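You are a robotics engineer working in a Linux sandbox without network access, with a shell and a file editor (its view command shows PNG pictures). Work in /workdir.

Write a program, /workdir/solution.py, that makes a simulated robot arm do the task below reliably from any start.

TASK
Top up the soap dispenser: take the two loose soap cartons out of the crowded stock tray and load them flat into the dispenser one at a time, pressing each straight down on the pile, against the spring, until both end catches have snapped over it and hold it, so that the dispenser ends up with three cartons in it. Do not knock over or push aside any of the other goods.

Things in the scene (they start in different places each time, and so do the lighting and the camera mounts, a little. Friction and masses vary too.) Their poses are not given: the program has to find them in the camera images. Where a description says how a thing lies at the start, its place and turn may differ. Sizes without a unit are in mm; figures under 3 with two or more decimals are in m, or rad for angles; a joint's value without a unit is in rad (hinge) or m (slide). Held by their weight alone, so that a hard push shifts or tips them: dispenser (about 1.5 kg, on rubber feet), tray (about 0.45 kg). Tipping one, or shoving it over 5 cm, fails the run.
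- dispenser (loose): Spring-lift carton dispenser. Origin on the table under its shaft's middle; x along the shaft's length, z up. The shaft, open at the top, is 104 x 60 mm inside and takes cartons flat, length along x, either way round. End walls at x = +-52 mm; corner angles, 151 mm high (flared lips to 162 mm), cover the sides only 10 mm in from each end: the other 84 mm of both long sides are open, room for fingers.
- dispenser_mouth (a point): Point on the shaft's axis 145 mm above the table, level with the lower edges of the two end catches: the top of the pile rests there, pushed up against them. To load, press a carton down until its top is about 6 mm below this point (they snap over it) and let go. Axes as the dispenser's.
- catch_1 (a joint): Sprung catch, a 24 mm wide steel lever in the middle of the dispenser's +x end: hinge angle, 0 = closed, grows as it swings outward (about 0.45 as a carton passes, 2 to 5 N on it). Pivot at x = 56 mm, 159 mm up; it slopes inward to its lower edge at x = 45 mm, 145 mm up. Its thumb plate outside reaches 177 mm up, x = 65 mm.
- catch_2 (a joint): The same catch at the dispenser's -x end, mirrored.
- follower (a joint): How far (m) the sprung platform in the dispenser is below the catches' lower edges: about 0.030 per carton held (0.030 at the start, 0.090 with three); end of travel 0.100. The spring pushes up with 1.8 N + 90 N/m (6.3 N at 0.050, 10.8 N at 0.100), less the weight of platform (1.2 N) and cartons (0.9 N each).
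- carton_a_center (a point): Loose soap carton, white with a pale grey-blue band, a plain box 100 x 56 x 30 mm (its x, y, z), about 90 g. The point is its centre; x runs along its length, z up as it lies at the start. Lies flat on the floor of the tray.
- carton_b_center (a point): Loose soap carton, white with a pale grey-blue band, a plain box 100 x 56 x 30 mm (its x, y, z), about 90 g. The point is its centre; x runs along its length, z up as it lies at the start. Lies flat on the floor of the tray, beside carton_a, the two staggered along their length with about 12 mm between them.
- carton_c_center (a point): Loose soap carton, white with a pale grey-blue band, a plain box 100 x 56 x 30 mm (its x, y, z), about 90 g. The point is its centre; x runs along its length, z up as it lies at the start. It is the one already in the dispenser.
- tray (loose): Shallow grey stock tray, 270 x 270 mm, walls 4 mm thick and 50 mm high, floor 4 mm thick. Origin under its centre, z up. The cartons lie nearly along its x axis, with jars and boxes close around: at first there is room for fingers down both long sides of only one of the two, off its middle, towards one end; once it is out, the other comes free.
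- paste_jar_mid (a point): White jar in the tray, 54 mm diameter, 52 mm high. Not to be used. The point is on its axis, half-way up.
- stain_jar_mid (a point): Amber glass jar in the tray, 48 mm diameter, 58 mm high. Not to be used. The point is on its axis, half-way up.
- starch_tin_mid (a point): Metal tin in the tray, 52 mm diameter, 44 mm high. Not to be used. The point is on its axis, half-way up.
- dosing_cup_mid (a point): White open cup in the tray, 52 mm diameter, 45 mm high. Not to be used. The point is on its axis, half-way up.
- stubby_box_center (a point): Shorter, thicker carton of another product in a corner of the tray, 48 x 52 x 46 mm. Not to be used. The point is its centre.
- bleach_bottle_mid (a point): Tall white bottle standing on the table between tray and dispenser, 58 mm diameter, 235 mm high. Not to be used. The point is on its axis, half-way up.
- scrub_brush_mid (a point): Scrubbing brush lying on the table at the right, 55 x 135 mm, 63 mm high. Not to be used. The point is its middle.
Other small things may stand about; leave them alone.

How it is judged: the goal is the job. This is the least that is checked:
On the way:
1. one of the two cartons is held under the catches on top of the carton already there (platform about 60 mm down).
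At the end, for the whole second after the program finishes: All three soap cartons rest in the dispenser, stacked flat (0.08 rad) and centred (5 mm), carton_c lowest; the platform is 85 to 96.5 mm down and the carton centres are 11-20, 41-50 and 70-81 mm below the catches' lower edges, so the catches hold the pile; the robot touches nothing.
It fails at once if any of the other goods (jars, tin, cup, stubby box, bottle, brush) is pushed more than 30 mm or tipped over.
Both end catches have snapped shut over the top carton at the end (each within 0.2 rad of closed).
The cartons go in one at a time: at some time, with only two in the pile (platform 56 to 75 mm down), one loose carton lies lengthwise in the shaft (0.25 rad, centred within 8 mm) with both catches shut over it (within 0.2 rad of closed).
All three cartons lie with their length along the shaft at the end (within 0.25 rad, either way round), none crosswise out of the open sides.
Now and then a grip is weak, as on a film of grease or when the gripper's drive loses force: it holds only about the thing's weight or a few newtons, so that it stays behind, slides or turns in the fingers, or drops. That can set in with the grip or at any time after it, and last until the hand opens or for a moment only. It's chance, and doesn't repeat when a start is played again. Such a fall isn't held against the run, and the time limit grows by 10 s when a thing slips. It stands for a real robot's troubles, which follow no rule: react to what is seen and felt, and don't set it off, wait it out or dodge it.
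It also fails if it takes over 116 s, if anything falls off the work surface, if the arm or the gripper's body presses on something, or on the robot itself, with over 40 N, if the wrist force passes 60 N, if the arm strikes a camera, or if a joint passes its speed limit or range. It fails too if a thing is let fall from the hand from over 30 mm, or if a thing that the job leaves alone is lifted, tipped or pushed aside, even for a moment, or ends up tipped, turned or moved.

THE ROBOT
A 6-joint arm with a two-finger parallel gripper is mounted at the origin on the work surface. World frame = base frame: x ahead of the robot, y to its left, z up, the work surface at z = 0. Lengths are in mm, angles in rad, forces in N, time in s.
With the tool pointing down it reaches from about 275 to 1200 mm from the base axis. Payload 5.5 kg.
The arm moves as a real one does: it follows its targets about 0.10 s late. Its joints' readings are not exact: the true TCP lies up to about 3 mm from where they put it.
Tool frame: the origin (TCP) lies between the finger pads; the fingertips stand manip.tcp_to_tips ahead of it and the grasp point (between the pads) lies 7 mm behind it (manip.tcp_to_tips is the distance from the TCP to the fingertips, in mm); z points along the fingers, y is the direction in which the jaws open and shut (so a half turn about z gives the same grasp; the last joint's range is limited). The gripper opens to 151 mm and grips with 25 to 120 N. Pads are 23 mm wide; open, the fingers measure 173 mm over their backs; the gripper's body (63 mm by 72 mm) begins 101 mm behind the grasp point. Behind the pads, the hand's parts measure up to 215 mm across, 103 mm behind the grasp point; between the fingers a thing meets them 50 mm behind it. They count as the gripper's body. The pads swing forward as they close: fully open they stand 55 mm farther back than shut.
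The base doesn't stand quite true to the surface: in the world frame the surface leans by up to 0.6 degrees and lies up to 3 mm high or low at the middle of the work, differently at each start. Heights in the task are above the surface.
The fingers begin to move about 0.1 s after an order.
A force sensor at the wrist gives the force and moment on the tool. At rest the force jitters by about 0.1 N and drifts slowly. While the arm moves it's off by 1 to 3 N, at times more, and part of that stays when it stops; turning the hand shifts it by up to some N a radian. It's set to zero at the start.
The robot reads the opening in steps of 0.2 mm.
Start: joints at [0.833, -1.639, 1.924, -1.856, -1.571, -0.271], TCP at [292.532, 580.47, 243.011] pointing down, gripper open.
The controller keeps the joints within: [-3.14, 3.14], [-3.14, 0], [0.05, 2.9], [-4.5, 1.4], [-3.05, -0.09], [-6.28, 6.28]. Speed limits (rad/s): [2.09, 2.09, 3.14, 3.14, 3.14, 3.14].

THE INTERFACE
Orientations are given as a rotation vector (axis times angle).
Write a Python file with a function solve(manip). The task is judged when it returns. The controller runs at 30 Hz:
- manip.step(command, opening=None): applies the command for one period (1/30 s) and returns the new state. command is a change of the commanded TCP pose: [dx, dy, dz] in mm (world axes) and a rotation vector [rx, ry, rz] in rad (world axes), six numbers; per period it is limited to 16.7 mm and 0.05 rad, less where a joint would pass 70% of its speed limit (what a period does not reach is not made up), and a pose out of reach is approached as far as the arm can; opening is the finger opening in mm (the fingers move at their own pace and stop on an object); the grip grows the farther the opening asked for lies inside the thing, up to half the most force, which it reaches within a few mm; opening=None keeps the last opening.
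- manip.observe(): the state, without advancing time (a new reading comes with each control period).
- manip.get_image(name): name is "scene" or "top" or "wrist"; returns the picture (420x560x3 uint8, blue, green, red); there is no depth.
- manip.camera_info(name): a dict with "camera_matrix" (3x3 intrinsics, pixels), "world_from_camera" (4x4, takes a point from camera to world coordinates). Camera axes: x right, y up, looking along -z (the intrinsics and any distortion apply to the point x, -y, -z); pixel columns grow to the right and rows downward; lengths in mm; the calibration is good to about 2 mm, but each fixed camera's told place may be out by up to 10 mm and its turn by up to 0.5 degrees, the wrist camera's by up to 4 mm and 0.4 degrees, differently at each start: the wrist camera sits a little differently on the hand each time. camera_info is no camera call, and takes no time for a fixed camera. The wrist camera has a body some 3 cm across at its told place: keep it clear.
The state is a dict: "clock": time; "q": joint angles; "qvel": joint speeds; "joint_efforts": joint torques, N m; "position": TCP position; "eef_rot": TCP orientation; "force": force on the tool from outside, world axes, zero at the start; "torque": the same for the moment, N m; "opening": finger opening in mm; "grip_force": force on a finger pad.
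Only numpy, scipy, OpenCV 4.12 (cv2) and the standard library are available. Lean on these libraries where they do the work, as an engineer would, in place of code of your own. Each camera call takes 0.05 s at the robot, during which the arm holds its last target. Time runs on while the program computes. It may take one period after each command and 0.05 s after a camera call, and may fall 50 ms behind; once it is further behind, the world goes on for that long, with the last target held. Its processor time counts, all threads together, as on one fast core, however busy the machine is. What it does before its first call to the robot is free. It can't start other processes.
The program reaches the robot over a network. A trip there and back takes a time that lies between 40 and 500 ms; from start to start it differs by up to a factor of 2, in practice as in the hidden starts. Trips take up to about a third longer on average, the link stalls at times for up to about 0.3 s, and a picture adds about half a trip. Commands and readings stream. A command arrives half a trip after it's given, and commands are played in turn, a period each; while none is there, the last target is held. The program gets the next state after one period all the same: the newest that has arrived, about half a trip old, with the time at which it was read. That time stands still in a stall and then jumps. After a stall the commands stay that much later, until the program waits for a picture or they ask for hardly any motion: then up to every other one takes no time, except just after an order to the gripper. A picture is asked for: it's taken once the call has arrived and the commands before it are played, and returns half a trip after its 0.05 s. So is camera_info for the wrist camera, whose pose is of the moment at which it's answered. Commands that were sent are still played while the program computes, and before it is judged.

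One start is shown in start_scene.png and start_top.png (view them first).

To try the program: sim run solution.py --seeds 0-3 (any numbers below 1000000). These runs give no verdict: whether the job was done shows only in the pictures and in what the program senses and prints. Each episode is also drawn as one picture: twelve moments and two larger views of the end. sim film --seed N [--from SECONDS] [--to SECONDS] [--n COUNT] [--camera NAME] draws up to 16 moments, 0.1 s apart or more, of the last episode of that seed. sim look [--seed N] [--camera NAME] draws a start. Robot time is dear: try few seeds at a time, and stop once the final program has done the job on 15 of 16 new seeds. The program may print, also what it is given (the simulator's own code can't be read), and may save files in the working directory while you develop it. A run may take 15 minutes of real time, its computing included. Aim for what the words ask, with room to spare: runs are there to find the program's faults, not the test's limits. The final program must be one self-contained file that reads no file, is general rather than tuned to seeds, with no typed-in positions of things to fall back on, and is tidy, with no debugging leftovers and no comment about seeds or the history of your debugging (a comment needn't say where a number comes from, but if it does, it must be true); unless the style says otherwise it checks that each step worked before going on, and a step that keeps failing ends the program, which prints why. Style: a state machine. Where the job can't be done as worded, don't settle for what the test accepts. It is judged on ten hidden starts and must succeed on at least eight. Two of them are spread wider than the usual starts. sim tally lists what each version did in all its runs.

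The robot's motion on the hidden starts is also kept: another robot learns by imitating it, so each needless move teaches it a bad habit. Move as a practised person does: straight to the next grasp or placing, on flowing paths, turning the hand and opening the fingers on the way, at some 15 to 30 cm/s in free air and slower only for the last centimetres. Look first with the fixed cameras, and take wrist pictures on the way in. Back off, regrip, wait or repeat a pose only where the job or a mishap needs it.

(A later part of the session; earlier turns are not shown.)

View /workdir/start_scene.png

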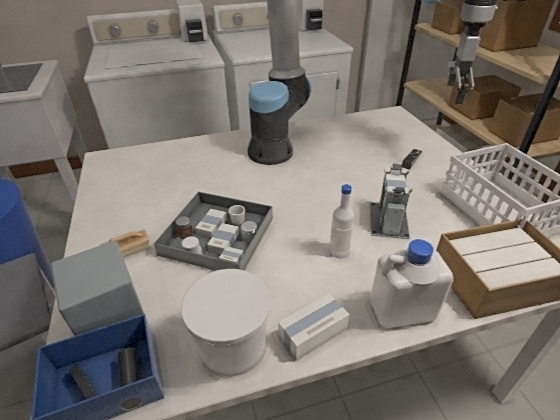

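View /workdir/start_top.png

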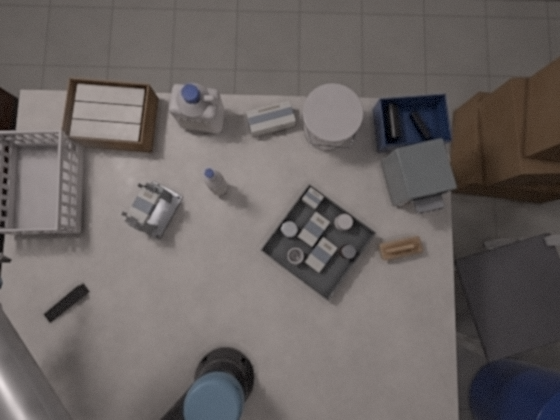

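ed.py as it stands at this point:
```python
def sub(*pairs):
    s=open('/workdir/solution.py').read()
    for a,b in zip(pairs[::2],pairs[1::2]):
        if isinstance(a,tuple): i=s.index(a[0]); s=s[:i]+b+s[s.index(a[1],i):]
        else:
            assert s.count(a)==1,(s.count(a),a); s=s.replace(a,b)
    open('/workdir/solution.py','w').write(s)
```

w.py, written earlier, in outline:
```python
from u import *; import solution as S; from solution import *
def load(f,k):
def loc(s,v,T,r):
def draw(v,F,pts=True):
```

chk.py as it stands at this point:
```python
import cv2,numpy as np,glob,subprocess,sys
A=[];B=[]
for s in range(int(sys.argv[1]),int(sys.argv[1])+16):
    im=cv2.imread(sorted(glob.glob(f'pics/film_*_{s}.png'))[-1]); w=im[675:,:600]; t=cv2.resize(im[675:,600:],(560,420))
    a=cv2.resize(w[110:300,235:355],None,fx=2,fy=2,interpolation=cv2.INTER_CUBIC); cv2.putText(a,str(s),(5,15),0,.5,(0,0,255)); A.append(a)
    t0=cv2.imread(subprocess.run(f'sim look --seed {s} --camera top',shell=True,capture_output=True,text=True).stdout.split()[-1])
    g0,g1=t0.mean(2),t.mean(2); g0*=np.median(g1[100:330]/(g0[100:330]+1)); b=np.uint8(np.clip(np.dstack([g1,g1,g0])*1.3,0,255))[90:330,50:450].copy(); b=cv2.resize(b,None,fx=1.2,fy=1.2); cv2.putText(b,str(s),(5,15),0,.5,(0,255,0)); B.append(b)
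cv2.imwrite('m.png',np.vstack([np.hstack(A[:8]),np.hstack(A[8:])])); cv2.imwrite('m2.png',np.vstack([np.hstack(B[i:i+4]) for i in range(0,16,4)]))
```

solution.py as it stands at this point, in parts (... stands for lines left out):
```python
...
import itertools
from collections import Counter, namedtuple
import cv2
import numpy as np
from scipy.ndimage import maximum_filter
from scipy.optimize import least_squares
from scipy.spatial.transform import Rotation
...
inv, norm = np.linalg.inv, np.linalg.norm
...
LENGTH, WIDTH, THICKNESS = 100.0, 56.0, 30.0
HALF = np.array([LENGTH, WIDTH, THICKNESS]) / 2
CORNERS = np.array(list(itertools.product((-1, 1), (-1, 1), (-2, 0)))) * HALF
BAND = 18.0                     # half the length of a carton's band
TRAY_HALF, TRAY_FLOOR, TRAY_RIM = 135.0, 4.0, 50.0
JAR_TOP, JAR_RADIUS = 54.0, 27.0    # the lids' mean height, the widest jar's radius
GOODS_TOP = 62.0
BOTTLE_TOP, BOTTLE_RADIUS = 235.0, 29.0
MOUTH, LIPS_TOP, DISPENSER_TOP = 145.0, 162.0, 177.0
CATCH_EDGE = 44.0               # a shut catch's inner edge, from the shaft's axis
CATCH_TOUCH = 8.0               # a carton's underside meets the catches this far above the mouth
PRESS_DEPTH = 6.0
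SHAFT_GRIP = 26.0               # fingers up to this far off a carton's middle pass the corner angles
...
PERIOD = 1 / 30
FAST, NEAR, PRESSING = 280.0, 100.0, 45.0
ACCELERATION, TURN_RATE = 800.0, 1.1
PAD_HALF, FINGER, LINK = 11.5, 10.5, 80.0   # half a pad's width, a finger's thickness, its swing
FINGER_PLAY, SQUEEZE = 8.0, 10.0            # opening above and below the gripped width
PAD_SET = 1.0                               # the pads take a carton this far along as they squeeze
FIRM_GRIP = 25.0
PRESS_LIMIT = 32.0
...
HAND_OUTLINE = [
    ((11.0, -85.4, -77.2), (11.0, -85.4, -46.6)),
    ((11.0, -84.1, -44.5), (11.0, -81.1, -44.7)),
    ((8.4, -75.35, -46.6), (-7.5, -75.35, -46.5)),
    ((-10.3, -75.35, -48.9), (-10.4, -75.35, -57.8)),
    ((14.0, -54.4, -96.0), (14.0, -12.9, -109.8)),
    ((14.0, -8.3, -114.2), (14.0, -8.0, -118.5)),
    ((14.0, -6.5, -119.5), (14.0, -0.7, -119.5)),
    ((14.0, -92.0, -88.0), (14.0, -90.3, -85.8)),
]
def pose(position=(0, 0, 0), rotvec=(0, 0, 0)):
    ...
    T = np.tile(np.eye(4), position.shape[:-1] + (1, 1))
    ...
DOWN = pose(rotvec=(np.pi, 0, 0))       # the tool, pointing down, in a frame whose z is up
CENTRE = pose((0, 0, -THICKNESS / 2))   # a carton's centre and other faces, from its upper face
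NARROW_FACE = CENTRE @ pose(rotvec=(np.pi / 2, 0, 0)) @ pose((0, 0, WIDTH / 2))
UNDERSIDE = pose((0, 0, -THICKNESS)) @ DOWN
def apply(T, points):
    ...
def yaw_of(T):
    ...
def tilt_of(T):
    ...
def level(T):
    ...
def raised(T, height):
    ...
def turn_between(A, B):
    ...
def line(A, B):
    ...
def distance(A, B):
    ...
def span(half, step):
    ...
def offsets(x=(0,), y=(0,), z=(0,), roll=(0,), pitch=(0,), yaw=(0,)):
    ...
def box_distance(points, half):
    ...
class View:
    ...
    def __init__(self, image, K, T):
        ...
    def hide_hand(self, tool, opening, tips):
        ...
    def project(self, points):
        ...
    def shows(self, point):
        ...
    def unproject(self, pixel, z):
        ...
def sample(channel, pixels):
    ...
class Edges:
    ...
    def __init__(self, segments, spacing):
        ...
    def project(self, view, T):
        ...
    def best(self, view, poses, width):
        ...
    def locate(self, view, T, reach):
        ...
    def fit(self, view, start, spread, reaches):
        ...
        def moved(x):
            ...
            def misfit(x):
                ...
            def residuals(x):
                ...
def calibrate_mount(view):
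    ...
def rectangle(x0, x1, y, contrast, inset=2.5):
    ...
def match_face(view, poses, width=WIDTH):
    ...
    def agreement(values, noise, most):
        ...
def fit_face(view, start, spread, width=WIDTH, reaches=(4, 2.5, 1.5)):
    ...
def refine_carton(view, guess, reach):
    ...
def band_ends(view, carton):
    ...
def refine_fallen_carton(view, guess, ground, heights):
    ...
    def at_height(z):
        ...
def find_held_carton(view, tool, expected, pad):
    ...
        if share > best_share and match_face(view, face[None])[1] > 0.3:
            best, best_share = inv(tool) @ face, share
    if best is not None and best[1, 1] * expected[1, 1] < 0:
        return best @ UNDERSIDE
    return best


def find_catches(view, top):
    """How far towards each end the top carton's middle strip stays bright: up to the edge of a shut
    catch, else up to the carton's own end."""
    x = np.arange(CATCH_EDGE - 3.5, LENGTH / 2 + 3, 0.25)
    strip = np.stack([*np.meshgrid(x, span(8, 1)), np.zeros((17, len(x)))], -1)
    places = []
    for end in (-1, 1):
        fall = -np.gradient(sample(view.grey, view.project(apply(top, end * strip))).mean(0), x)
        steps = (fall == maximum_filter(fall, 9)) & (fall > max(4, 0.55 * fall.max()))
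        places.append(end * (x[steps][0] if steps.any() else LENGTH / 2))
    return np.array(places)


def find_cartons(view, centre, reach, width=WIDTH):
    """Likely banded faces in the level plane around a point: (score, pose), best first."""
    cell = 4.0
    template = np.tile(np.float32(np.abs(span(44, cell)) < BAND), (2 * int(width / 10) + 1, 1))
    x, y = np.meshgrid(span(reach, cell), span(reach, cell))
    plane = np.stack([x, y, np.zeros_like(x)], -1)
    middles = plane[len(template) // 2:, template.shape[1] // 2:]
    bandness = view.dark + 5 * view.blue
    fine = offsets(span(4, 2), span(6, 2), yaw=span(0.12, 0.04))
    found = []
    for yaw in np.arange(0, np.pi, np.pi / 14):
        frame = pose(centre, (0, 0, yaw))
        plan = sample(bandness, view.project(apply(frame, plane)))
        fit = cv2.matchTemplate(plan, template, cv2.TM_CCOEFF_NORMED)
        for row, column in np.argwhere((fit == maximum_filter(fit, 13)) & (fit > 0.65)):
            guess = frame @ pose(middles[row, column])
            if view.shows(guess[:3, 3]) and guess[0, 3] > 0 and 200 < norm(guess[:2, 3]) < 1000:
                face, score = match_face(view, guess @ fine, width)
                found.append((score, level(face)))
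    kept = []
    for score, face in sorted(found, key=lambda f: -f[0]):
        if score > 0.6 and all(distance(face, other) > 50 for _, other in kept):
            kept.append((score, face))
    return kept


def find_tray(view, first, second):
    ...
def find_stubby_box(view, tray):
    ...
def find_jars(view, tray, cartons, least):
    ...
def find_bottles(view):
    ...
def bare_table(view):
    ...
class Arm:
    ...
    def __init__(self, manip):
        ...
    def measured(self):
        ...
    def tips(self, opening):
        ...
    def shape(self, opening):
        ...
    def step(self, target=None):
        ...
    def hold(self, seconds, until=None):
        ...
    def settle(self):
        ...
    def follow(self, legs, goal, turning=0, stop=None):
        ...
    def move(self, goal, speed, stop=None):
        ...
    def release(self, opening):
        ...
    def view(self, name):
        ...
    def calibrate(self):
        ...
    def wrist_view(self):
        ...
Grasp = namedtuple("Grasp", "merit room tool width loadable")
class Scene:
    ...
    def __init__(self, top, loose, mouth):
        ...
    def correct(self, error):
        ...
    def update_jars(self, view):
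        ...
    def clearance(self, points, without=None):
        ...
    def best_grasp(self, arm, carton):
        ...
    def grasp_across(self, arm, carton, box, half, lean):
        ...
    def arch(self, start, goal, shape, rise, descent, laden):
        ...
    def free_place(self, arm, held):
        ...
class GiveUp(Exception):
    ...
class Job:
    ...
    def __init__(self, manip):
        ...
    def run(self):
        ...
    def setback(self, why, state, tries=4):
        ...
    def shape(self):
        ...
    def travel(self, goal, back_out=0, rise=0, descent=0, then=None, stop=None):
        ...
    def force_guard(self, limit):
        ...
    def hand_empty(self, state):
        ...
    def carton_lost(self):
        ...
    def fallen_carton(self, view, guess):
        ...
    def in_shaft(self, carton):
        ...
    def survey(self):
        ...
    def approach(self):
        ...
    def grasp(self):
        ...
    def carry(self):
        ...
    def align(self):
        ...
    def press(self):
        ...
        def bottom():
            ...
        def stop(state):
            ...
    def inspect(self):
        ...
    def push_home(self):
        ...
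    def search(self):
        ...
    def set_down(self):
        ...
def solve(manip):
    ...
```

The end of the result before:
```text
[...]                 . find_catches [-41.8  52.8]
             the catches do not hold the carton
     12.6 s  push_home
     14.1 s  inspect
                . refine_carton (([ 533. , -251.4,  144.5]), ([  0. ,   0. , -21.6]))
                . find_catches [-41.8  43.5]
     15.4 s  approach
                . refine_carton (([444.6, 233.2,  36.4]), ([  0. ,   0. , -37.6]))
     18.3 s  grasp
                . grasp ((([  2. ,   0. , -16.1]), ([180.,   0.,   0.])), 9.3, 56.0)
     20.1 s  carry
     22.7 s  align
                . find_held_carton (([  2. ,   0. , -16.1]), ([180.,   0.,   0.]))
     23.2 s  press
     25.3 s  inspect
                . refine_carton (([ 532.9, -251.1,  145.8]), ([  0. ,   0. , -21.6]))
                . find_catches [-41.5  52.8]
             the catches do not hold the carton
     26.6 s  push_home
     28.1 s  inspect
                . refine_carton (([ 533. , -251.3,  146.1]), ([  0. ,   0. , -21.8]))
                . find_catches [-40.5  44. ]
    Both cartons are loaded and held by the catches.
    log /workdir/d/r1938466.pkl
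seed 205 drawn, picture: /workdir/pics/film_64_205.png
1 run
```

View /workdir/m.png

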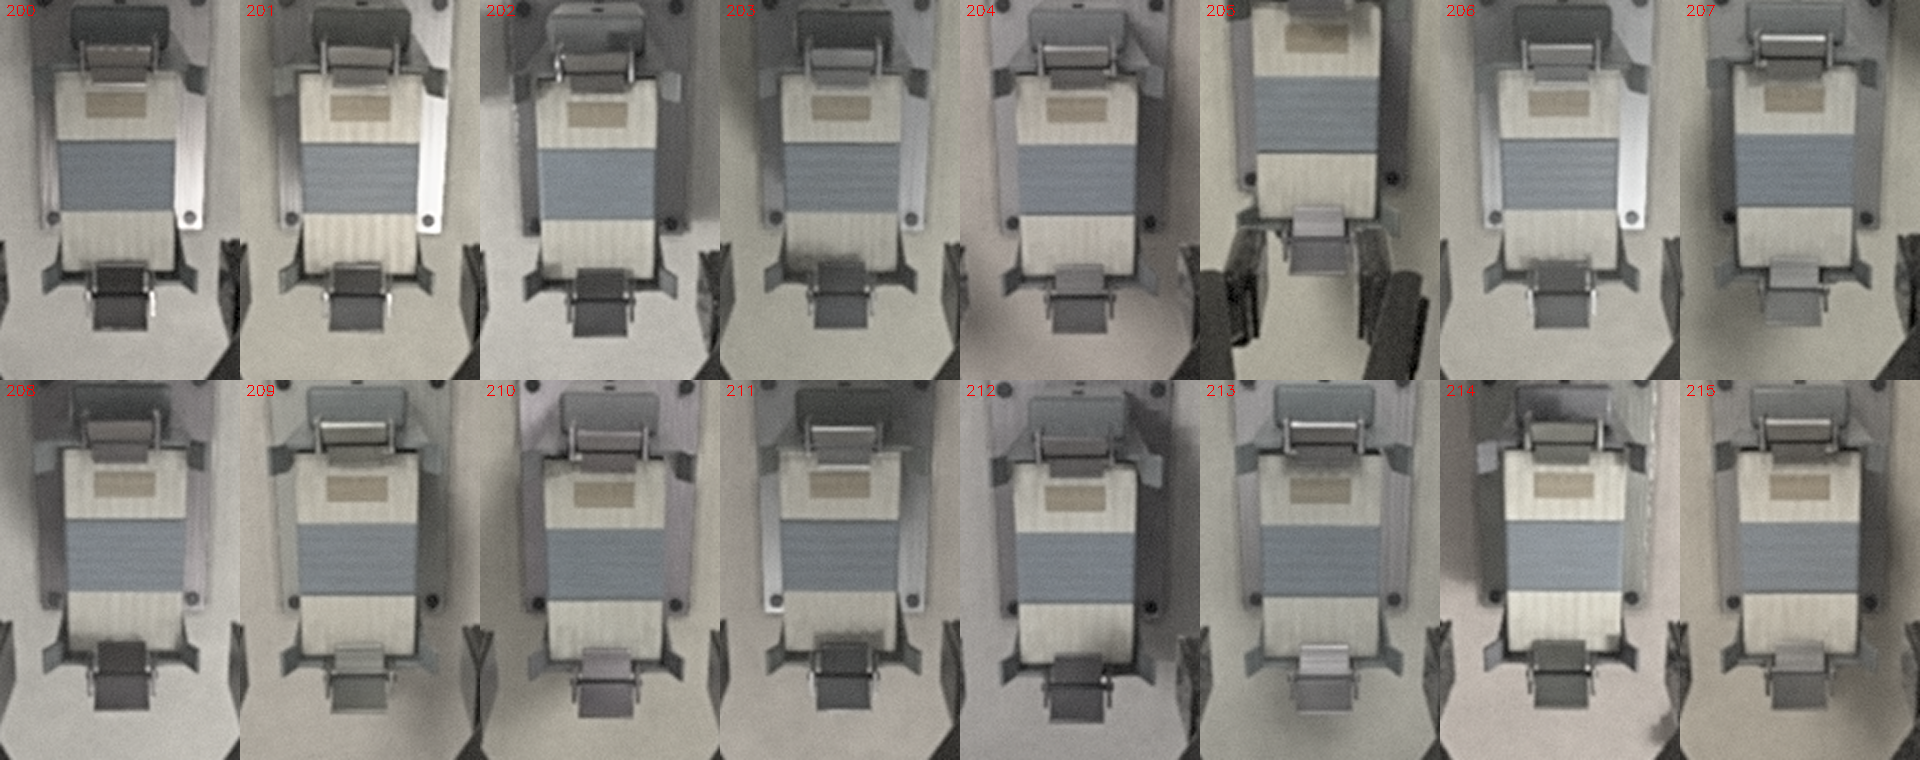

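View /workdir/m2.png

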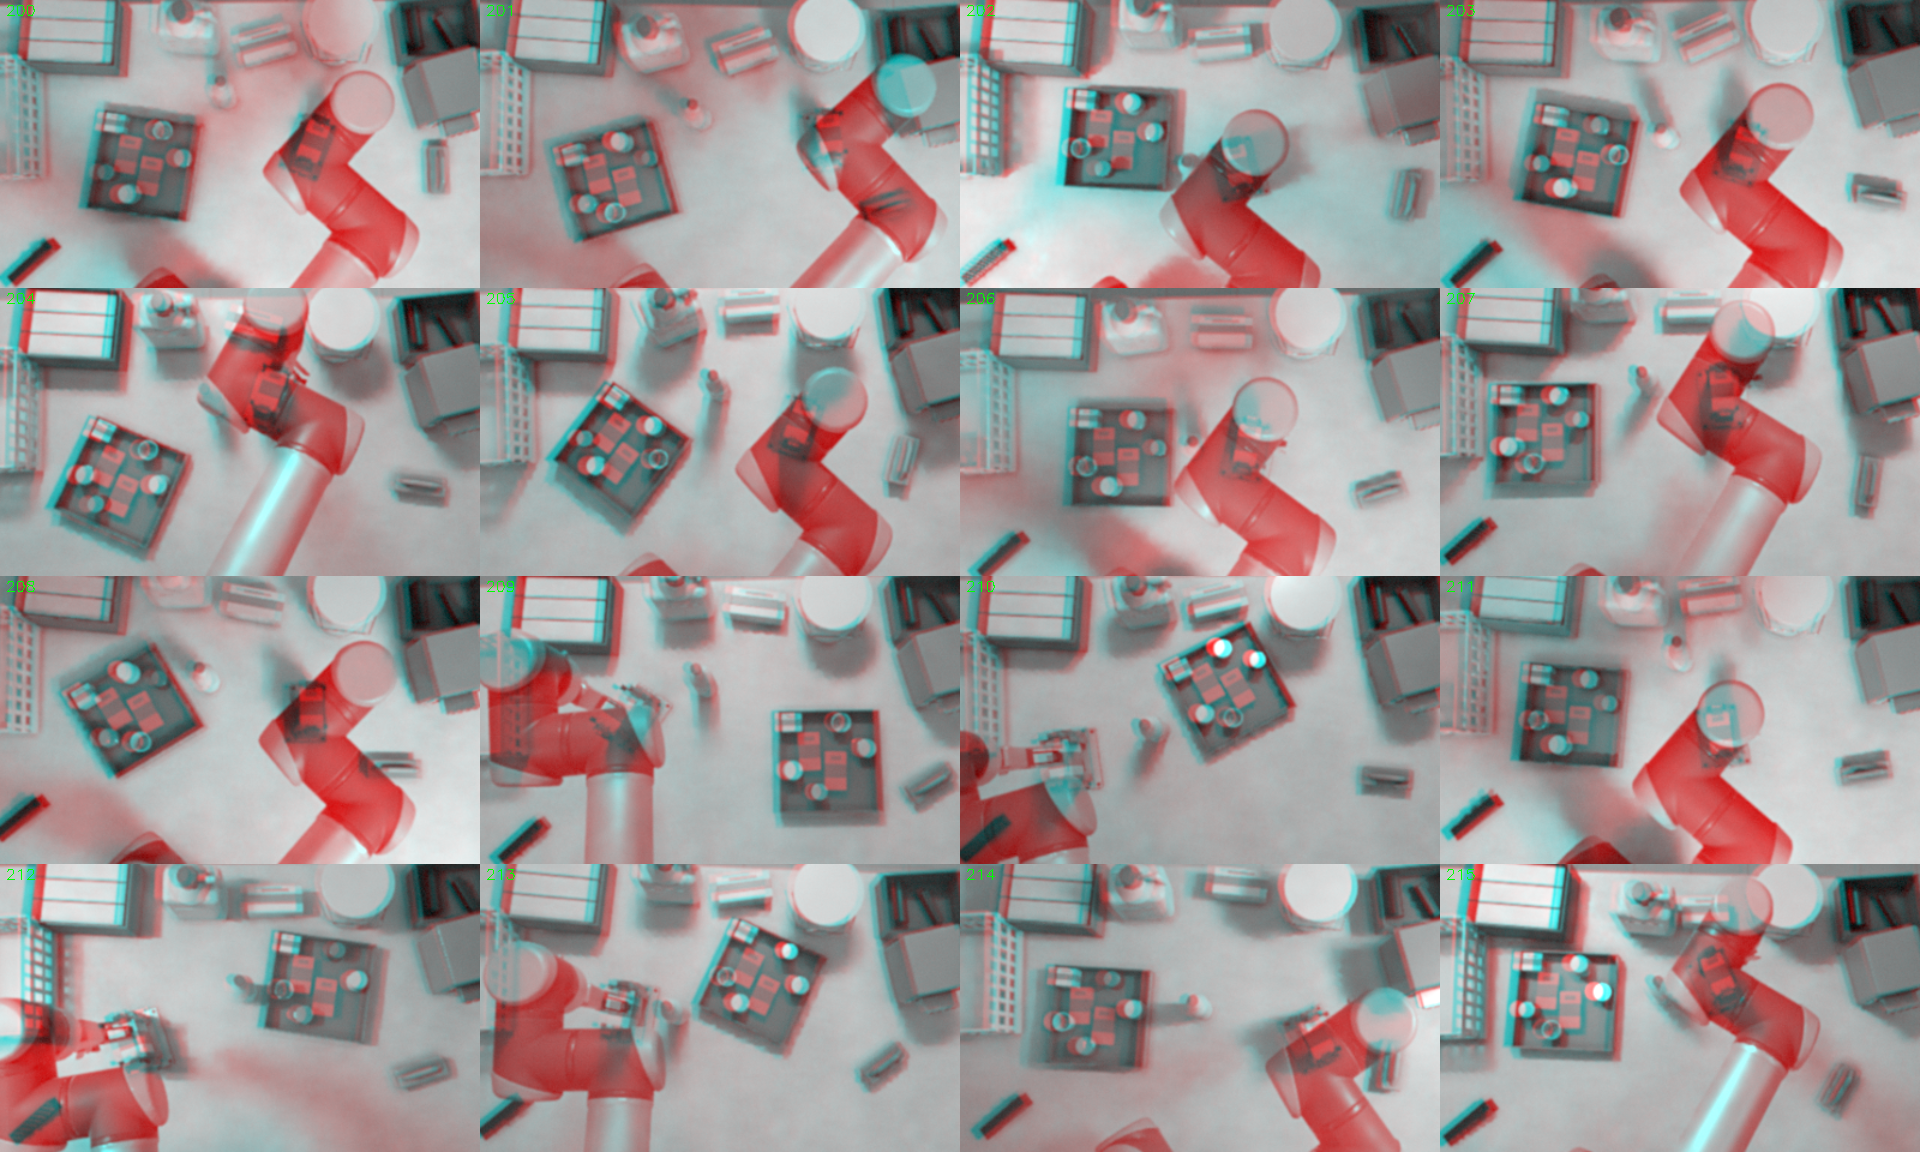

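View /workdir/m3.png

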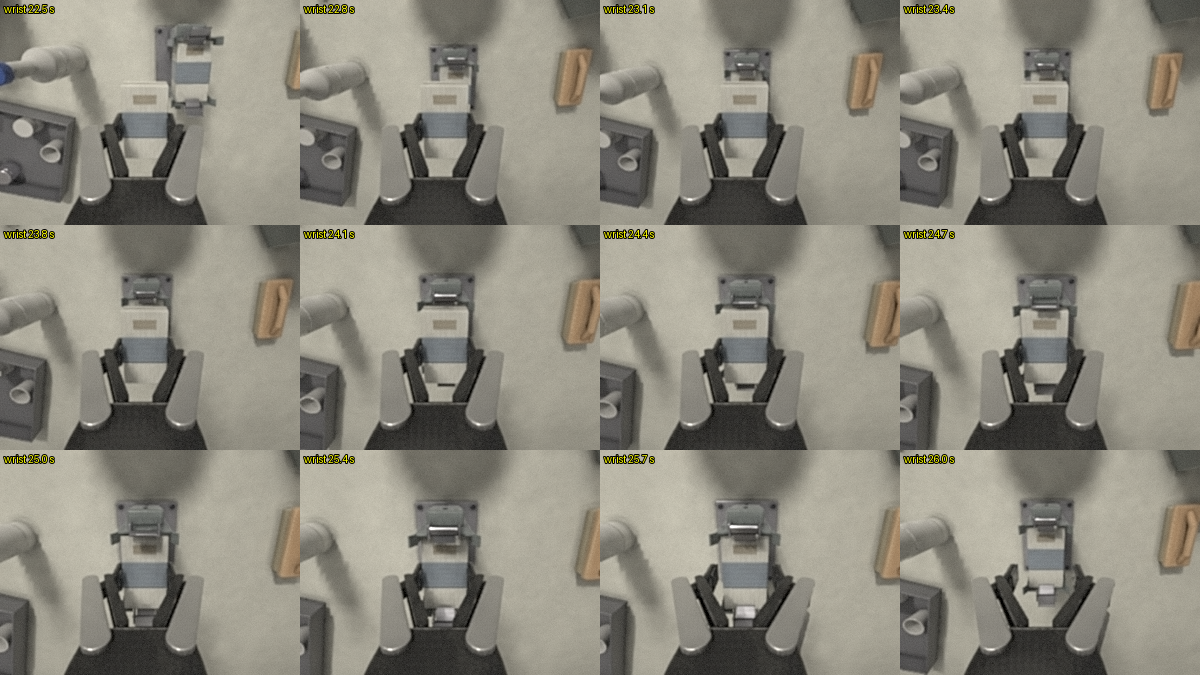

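```bash
cd /workdir; python3 - <<'E'
from ed import sub
sub(("        fall = -np.gradient","        places.append(end"),'''        fall = np.gradient(sample(view.dark, view.project(apply(top, end * strip))).mean(0), x)
        steps = (fall == maximum_filter(fall, 9)) & (fall > 0.045)
''')
E
cat > t10.py <<'E'
from w import *; import glob
for f in sorted(glob.glob('d/r*.pkl')):
    pics=pickle.load(open(f,'rb'))[1]
    for k,(n,im,s) in enumerate(pics):
        if k>3 and 245<s['position'][2]<260 and (abs(s['opening']-72)<1 or abs(s['opening']-30)<1):
            v,T=load(f[3:-4],k); h=refine_carton(v,level(T@pose((5,0,105))@DOWN),28)
            if h is None or h[2,3]>160: continue
            x=np.arange(40.5,48,.25); st=np.stack([*np.meshgrid(x,span(8,1)),np.zeros((17,len(x)))],-1)
            print(f[3:-4],k,find_catches(v,h),np.array([np.gradient(sample(v.dark,v.project(apply(h,e*st))).mean(0),x).max()*100 for e in(-1,1)]).round(1))
E
python3 t10.py
```

```text
1699631 4 [-43.25  43.75] [13.5 20.6]
1699631 7 [-40.5   43.75] [10.5 16.9]
1700852 9 [-46.   42.5] [ 8.9 20.6]
1700852 12 [-44.25  40.75] [ 7.7 15.5]
1734326 4 [-45.5  42.5] [18.6 18.2]
1734326 7 [-42.5   50.25] [19.4  6.1]
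1734350 4 [-42.25  43.5 ] [ 8.6 18.8]
1734350 7 [-41.25  45.  ] [ 7.5 15.7]
1734427 5 [-46.25  43.25] [14.7 12.3]
1734427 8 [-41.75  49.75] [17.1  7.9]
1734631 4 [-44.75  44.25] [18.2 13. ]
1734631 7 [-44.75  44.  ] [15.6 13.2]
1774814 4 [-42.75  43.  ] [ 5.6 11.8]
1774814 8 [-43.75  43.  ] [ 6.5 11.8]
1775737 9 [-46.    42.75] [12.  13.6]
1777266 7 [-45.25  42.75] [17.8 11.8]
1777266 12 [-44.25  43.25] [20.  16.1]
1880041 9 [-44.5   43.75] [14.3 12.6]
1880041 12 [-42.75  42.75] [11.2 12.5]
1882575 12 [-45.5   42.75] [13.3 11.6]
1882575 15 [-43.25  43.5 ] [11.1 13.1]
1882604 11 [-45.5   43.75] [12.9 17.7]
1882604 14 [-44.75  44.  ] [14.2 13.4]
1886620 14 [-43.75  45.25] [9.7 9.7]
1886620 17 [-43.5   44.25] [19.3 10.4]
1887501 8 [-43.75  43.5 ] [12.1 11.5]
1887501 11 [-43.5  44. ] [13.2 10.1]
1888132 15 [-45.    41.75] [11.  14.2]
1888132 18 [-45.5  43.5] [10.4 11.5]
1916911 4 [-40.5   44.25] [ 7.9 16.2]
1916911 9 [-42.5  43. ] [9.7 9.5]
1938466 4 [-50.    52.75] [3.7 3.3]
1938466 5 [-47.   43.5] [6.9 7.2]
1938466 8 [-41.5  52.5] [5.8 4.3]
1938466 9 [-45.25  44.  ] [6.2 6.4]
```

```bash
cd /workdir; python3 - <<'E'
from ed import sub
sub(("def find_catches","def find_cartons"),'''def find_catches(view, top):
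    """Where the top carton's middle strip ends, either way along it: at the edge of a shut catch,
    or at the carton's own end, which shows against a dark gap only if the catch is open."""
    x = np.arange(CATCH_EDGE - 3.5, LENGTH / 2 + 3, 0.25)
    strip = np.stack([*np.meshgrid(x, span(8, 1)), np.zeros((17, len(x)))], -1)
    least = np.select([x < CATCH_EDGE + 4, x < LENGTH / 2 + 1.5], [0.045, 0.12], np.inf)
    places = []
    for end in (-1, 1):
        fall = np.gradient(sample(view.dark, view.project(apply(top, end * strip))).mean(0), x)
        steps = (fall == maximum_filter(fall, 9)) & (fall > least)
        steps &= fall > 0.4 * fall[steps].max(initial=0)
        places.append(end * (x[steps][0] if steps.any() else CATCH_EDGE))
    return np.array(places)


''')
E
sed -i 's/np.arange(40.5,48,.25)/np.arange(48.5,51.3,.25)/' t10.py; python3 t10.py | paste - -; sim run solution.py --seeds 300-315 | grep -v -E ' s  (survey|approach|grasp|carry|align|press|inspect)$|printed|drawn' | sed 's/(forces smoothed.*limit)//'
```

```text
1699631 4 [-43.25  43.75] [ 9.9 13.6]	1699631 7 [-40.5   43.75] [ 8.5 14.3]
1700852 9 [-46.   42.5] [ 2.3 24.5]	1700852 12 [-44.25  40.75] [ 2.8 22. ]
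1734326 4 [-45.5  42.5] [ 1.2 19.4]	1734326 7 [-42.5   50.25] [ 0.2 33.4]
1734350 4 [-42.25  43.5 ] [ 2.  16.9]	1734350 7 [-41.25  45.  ] [ 2.5 -1.1]
1734427 5 [-46.25  43.25] [ 5.7 13.2]	1734427 8 [-41.75  49.75] [ 0.2 29.6]
1734631 4 [-44.75  44.25] [ 2.  11.3]	1734631 7 [-44.75  44.  ] [ 3.6 12.3]
1774814 4 [-42.75  43.  ] [ 1.5 13.3]	1774814 8 [-43.75  43.  ] [2.2 1. ]
1775737 9 [-46.    42.75] [ 4.8 10.1]	1777266 7 [-45.25  42.75] [12.5 14.6]
1777266 12 [-44.25  43.25] [2.  5.8]	1880041 9 [-44.5   43.75] [ 2.1 20.9]
1880041 12 [-42.75  42.75] [ 2.6 15.1]	1882575 12 [-45.5   42.75] [7.1 2.2]
1882575 15 [-43.25  43.5 ] [4.4 6.2]	1882604 11 [-45.5   43.75] [8.4 5.3]
1882604 14 [-44.75  44.  ] [10.5  3.1]	1886620 14 [-43.75  45.25] [ 3.5 13.5]
1886620 17 [-43.5   44.25] [ 3.7 14.9]	1887501 8 [-43.75  43.5 ] [11.8  5.1]
1887501 11 [-43.5  44. ] [3.9 4.1]	1888132 15 [-45.    41.75] [ 7.8 20.8]
1888132 18 [-45.5  43.5] [ 2.1 16. ]	1916911 4 [-40.5   44.25] [ 5.7 10.1]
1916911 9 [-42.5  43. ] [-0.6  9.3]	1938466 4 [-44.  44.] [ 1.  14.2]
1938466 5 [-47.   43.5] [ 1.8 -0.1]	1938466 8 [-41.5  44. ] [1.3 1.9]
1938466 9 [-45.25  44.  ] [-0.6  0.5]	
seed 300: ran (29.93 s, 0.77 s of it while the program computed)
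  peaks : {'wrist_N': 13.67, 'joint_speed': 0.34}
    Both cartons are loaded and held by the catches.
seed 301: ran (28.17 s, 0.74 s of it while the program computed)
  peaks : {'wrist_N': 13.88, 'joint_speed': 0.34}
    Both cartons are loaded and held by the catches.
seed 302: ran (25.57 s, 0.77 s of it while the program computed)
  peaks : {'wrist_N': 17.78, 'joint_speed': 0.34}
    Both cartons are loaded and held by the catches.
seed 303: ran (26.66 s, 0.84 s of it while the program computed)
  peaks : {'wrist_N': 18.03, 'joint_speed': 0.47}
    Both cartons are loaded and held by the catches.
seed 304: ran (27.03 s, 0.78 s of it while the program computed)
  peaks : {'wrist_N': 14.91, 'joint_speed': 0.43}
    Both cartons are loaded and held by the catches.
seed 305: ran (27.92 s, 0.79 s of it while the program computed)
  peaks : {'wrist_N': 14.21, 'joint_speed': 0.33}
    Both cartons are loaded and held by the catches.
seed 306: ran (30.0 s, 0.78 s of it while the program computed)
  peaks : {'wrist_N': 17.07, 'joint_speed': 0.35}
    Both cartons are loaded and held by the catches.
seed 307: ran (34.17 s, 0.86 s of it while the program computed)
  peaks : {'wrist_N': 16.98, 'joint_speed': 0.35}
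             the carton stayed behind
             the catches do not hold the carton
     29.1 s  push_home
    Both cartons are loaded and held by the catches.
seed 308: ran (30.17 s, 0.79 s of it while the program computed)
  peaks : {'wrist_N': 16.03, 'joint_speed': 0.39}
             the catches do not hold the carton
     14.3 s  push_home
    Both cartons are loaded and held by the catches.
seed 309: ran (24.29 s, 0.75 s of it while the program computed)
  peaks : {'wrist_N': 16.17, 'joint_speed': 0.28}
    Both cartons are loaded and held by the catches.
seed 310: ran (27.62 s, 0.79 s of it while the program computed)
  peaks : {'wrist_N': 18.29, 'joint_speed': 0.34}
    Both cartons are loaded and held by the catches.
seed 311: ran (27.73 s, 0.76 s of it while the program computed)
  peaks : {'wrist_N': 18.05, 'joint_speed': 0.37}
    Both cartons are loaded and held by the catches.
seed 312: ran (27.57 s, 0.81 s of it while the program computed)
  peaks : {'wrist_N': 15.76, 'joint_speed': 0.3}
    Both cartons are loaded and held by the catches.
seed 313: ran (24.31 s, 0.82 s of it while the program computed)
  peaks : {'wrist_N': 14.34, 'joint_speed': 0.31}
    Both cartons are loaded and held by the catches.
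seed 314: ran (28.77 s, 0.89 s of it while the program computed)
  peaks : {'wrist_N': 14.35, 'joint_speed': 0.34}
    Both cartons are loaded and held by the catches.
seed 315: ran (35.63 s, 1.77 s of it while the program computed)
  peaks : {'wrist_N': 23.61, 'joint_speed': 0.35}
             the catches do not hold the carton
     14.4 s  push_home
             the catches do not hold the carton
     18.0 s  push_home
    Both cartons are loaded and held by the catches.
16 run
```

```bash
cd /workdir; sed -i 's/g0,g1=t0.mean(2),t.mean(2);/g0,g1=t0.mean(2),t.mean(2); o=cv2.SIFT_create(); (k0,d0),(k1,d1)=[o.detectAndCompute(np.uint8(g),None) for g in (g0,g1)]; ms=cv2.BFMatcher(crossCheck=True).match(d1,d0); g1=cv2.warpAffine(g1,cv2.estimateAffinePartial2D(np.float32([k1[m.queryIdx].pt for m in ms]),np.float32([k0[m.trainIdx].pt for m in ms]),ransacReprojThreshold=1)[0],(560,420));/' chk.py; python3 chk.py 300
a=$(sim film --seed 315 --from 10.8 --to 20.5 --n 12 --camera wrist | cut -d' ' -f2); b=$(sim film --seed 308 --from 11 --to 14.2 --n 4 --camera wrist | cut -d' ' -f2); c=$(sim film --seed 307 --from 26 --to 29 --n 4 --camera wrist | cut -d' ' -f2); python3 -c "
import cv2,numpy as np
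cv2.imwrite('m3.png',np.vstack([(lambda i:cv2.resize(i,(1600,i.shape[0]*1600//i.shape[1])))(cv2.imread(f)) for f in '$a $b $c'.split()]))"; sim tally | tail -8; grep -n -i -E 'seed|debug|open\(|pickle' solution.py
```

View /workdir/m.png

View /workdir/m2.png

View /workdir/m3.png

```text
version 4, grab.py: 14 runs, on seeds 2-15; peak wrist force 0 N, highest fall 0 mm, largest shift of a thing to be left alone 0 mm
version 5, dev.py: 2 runs, on seeds 1-2; peak wrist force 18 N, highest fall 0 mm, largest shift of a thing to be left alone 1 mm
version 6, dev.py: 4 runs, on seeds 0-3; peak wrist force 30 N, highest fall 2 mm, largest shift of a thing to be left alone 1 mm
version 7, dev.py: 4 runs, on seeds 1-4; peak wrist force 17 N, highest fall 0 mm, largest shift of a thing to be left alone 1 mm
version 8, dev.py: 12 runs, on seeds 4-13,103,205; peak wrist force 33 N, highest fall 204 mm, largest shift of a thing to be left alone 13 mm
version 9, solution.py: 8 runs, on seeds 100-107; peak wrist force 23 N, highest fall 0 mm, largest shift of a thing to be left alone 1 mm
version 10, solution.py: 16 runs, on seeds 200-215; peak wrist force 19 N, highest fall 0 mm, largest shift of a thing to be left alone 2 mm
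version 11, solution.py as it stands: 16 runs, on seeds 300-315; peak wrist force 24 N, highest fall 0 mm, largest shift of a thing to be left alone 2 mm
```

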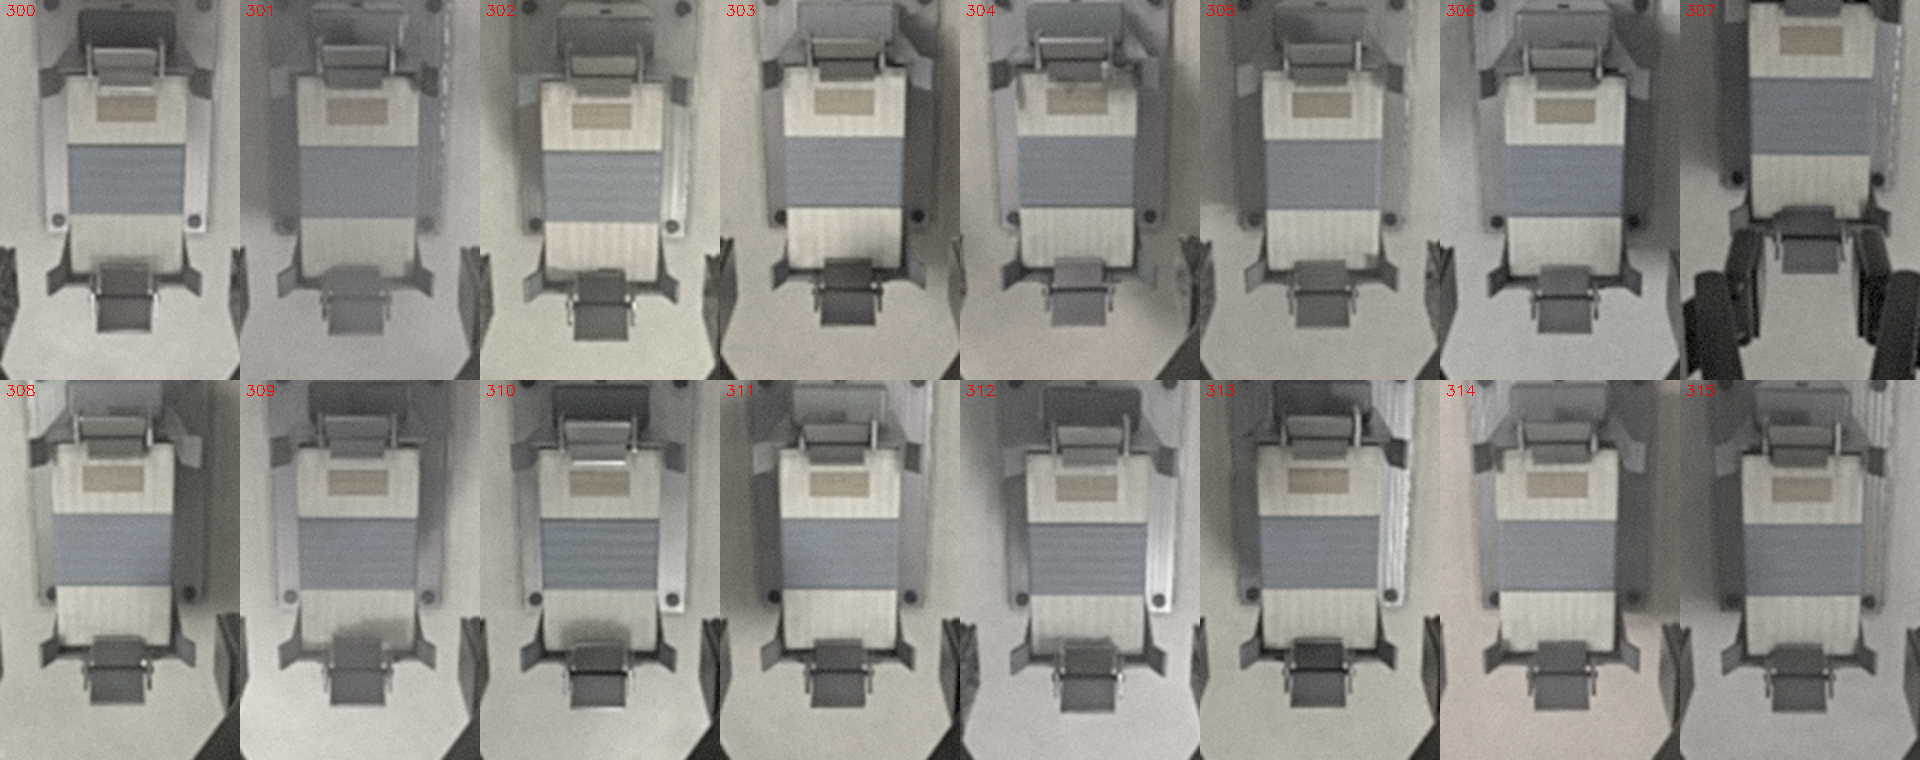

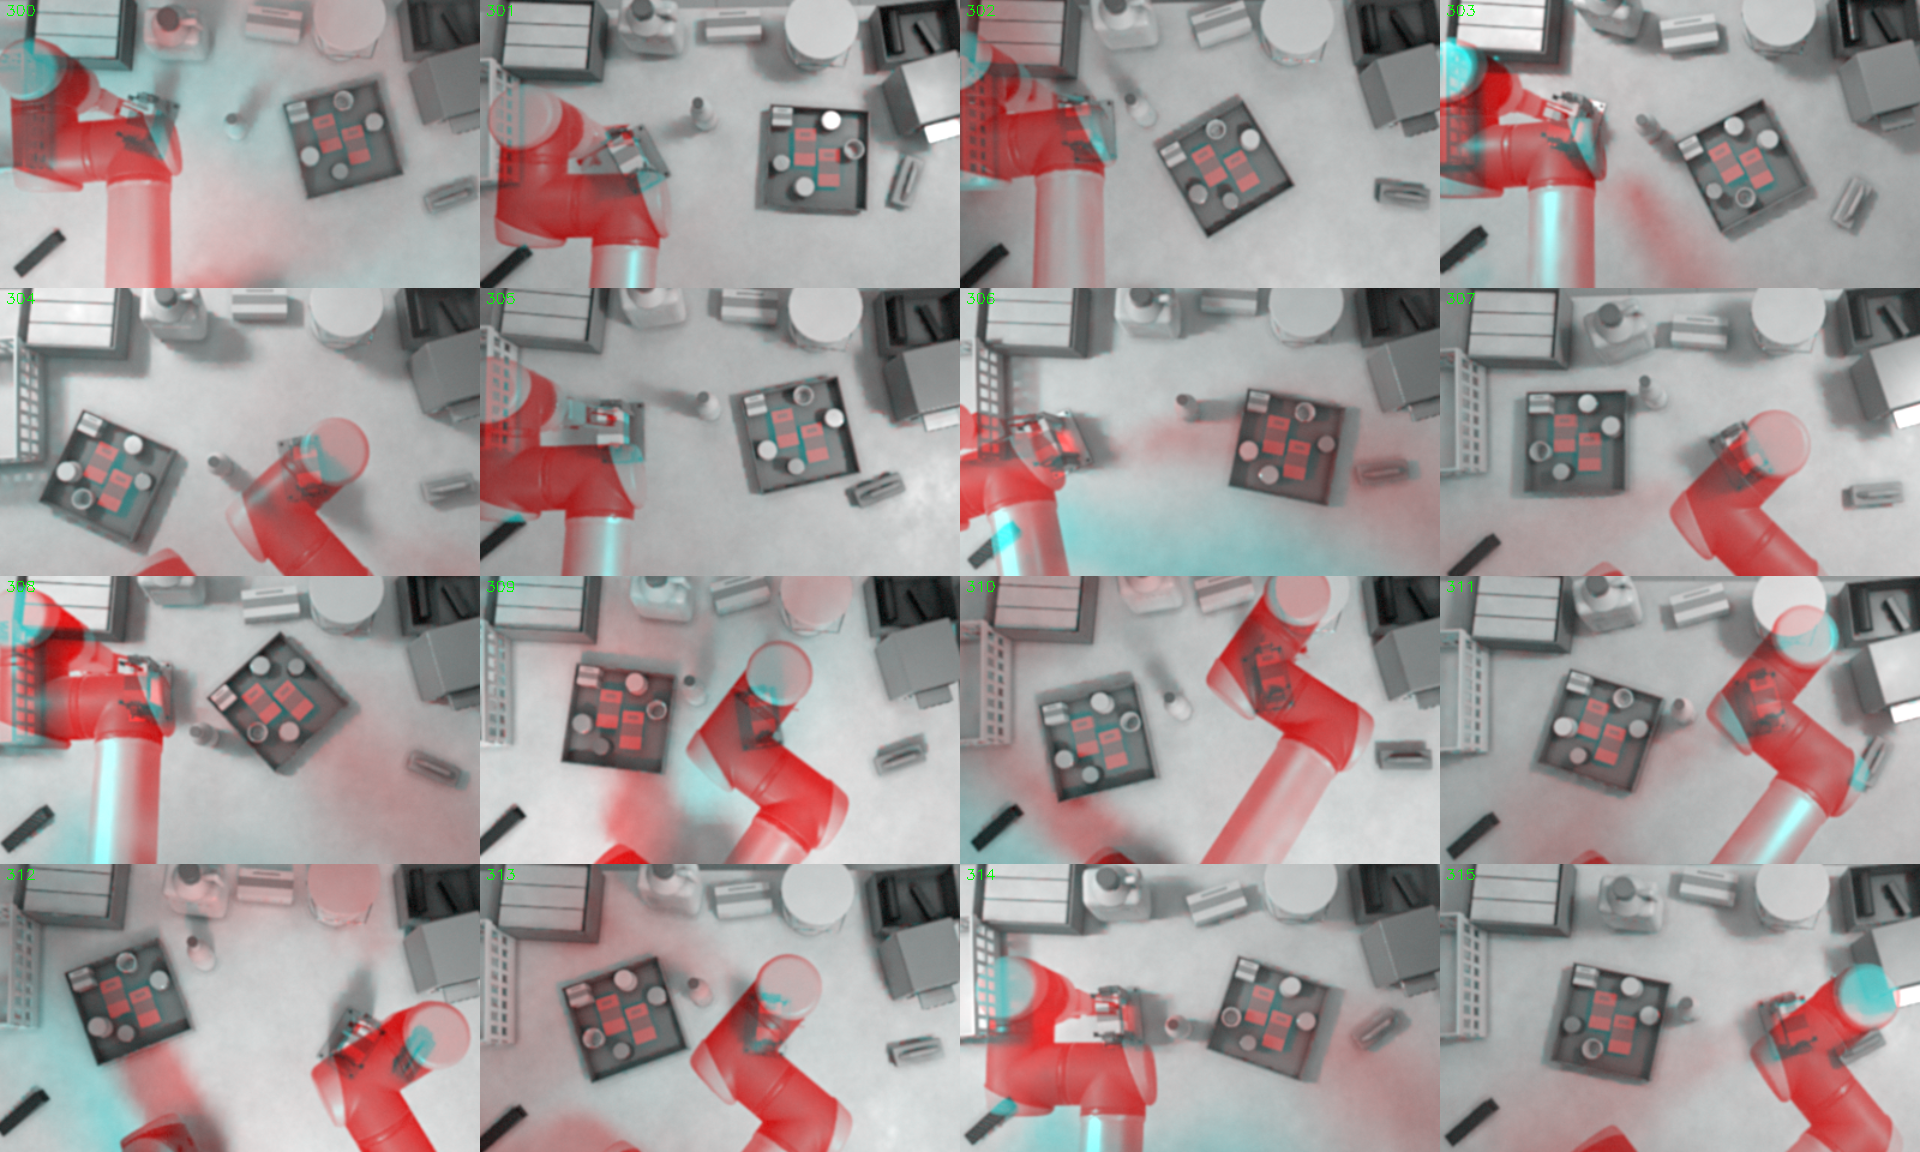

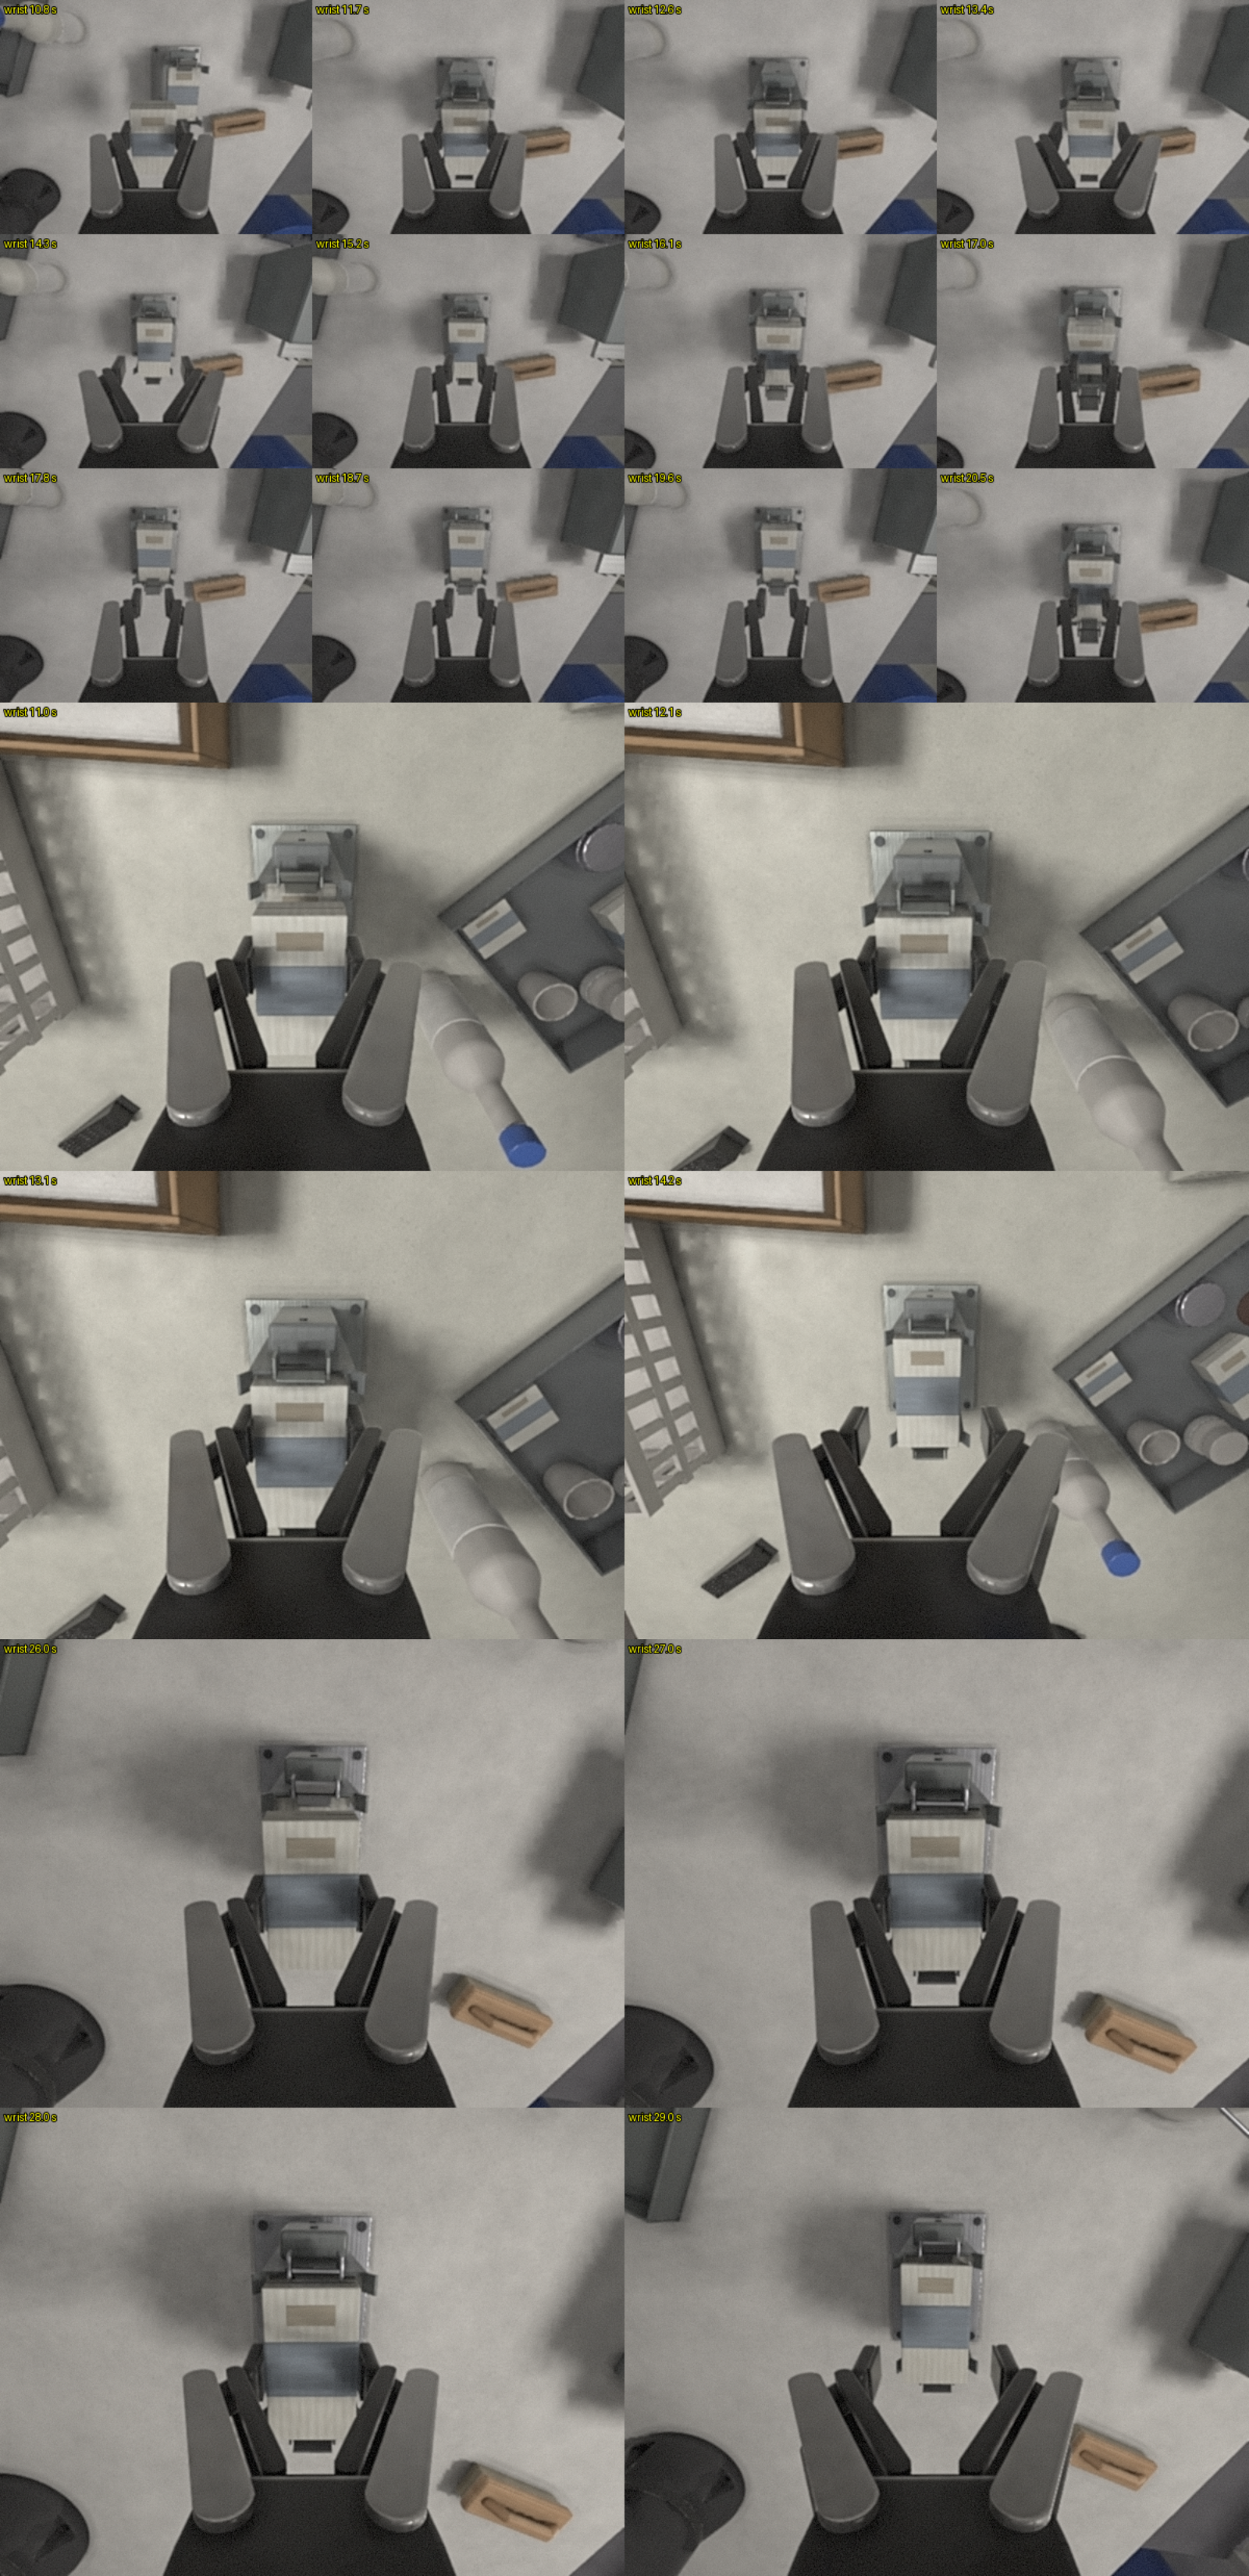

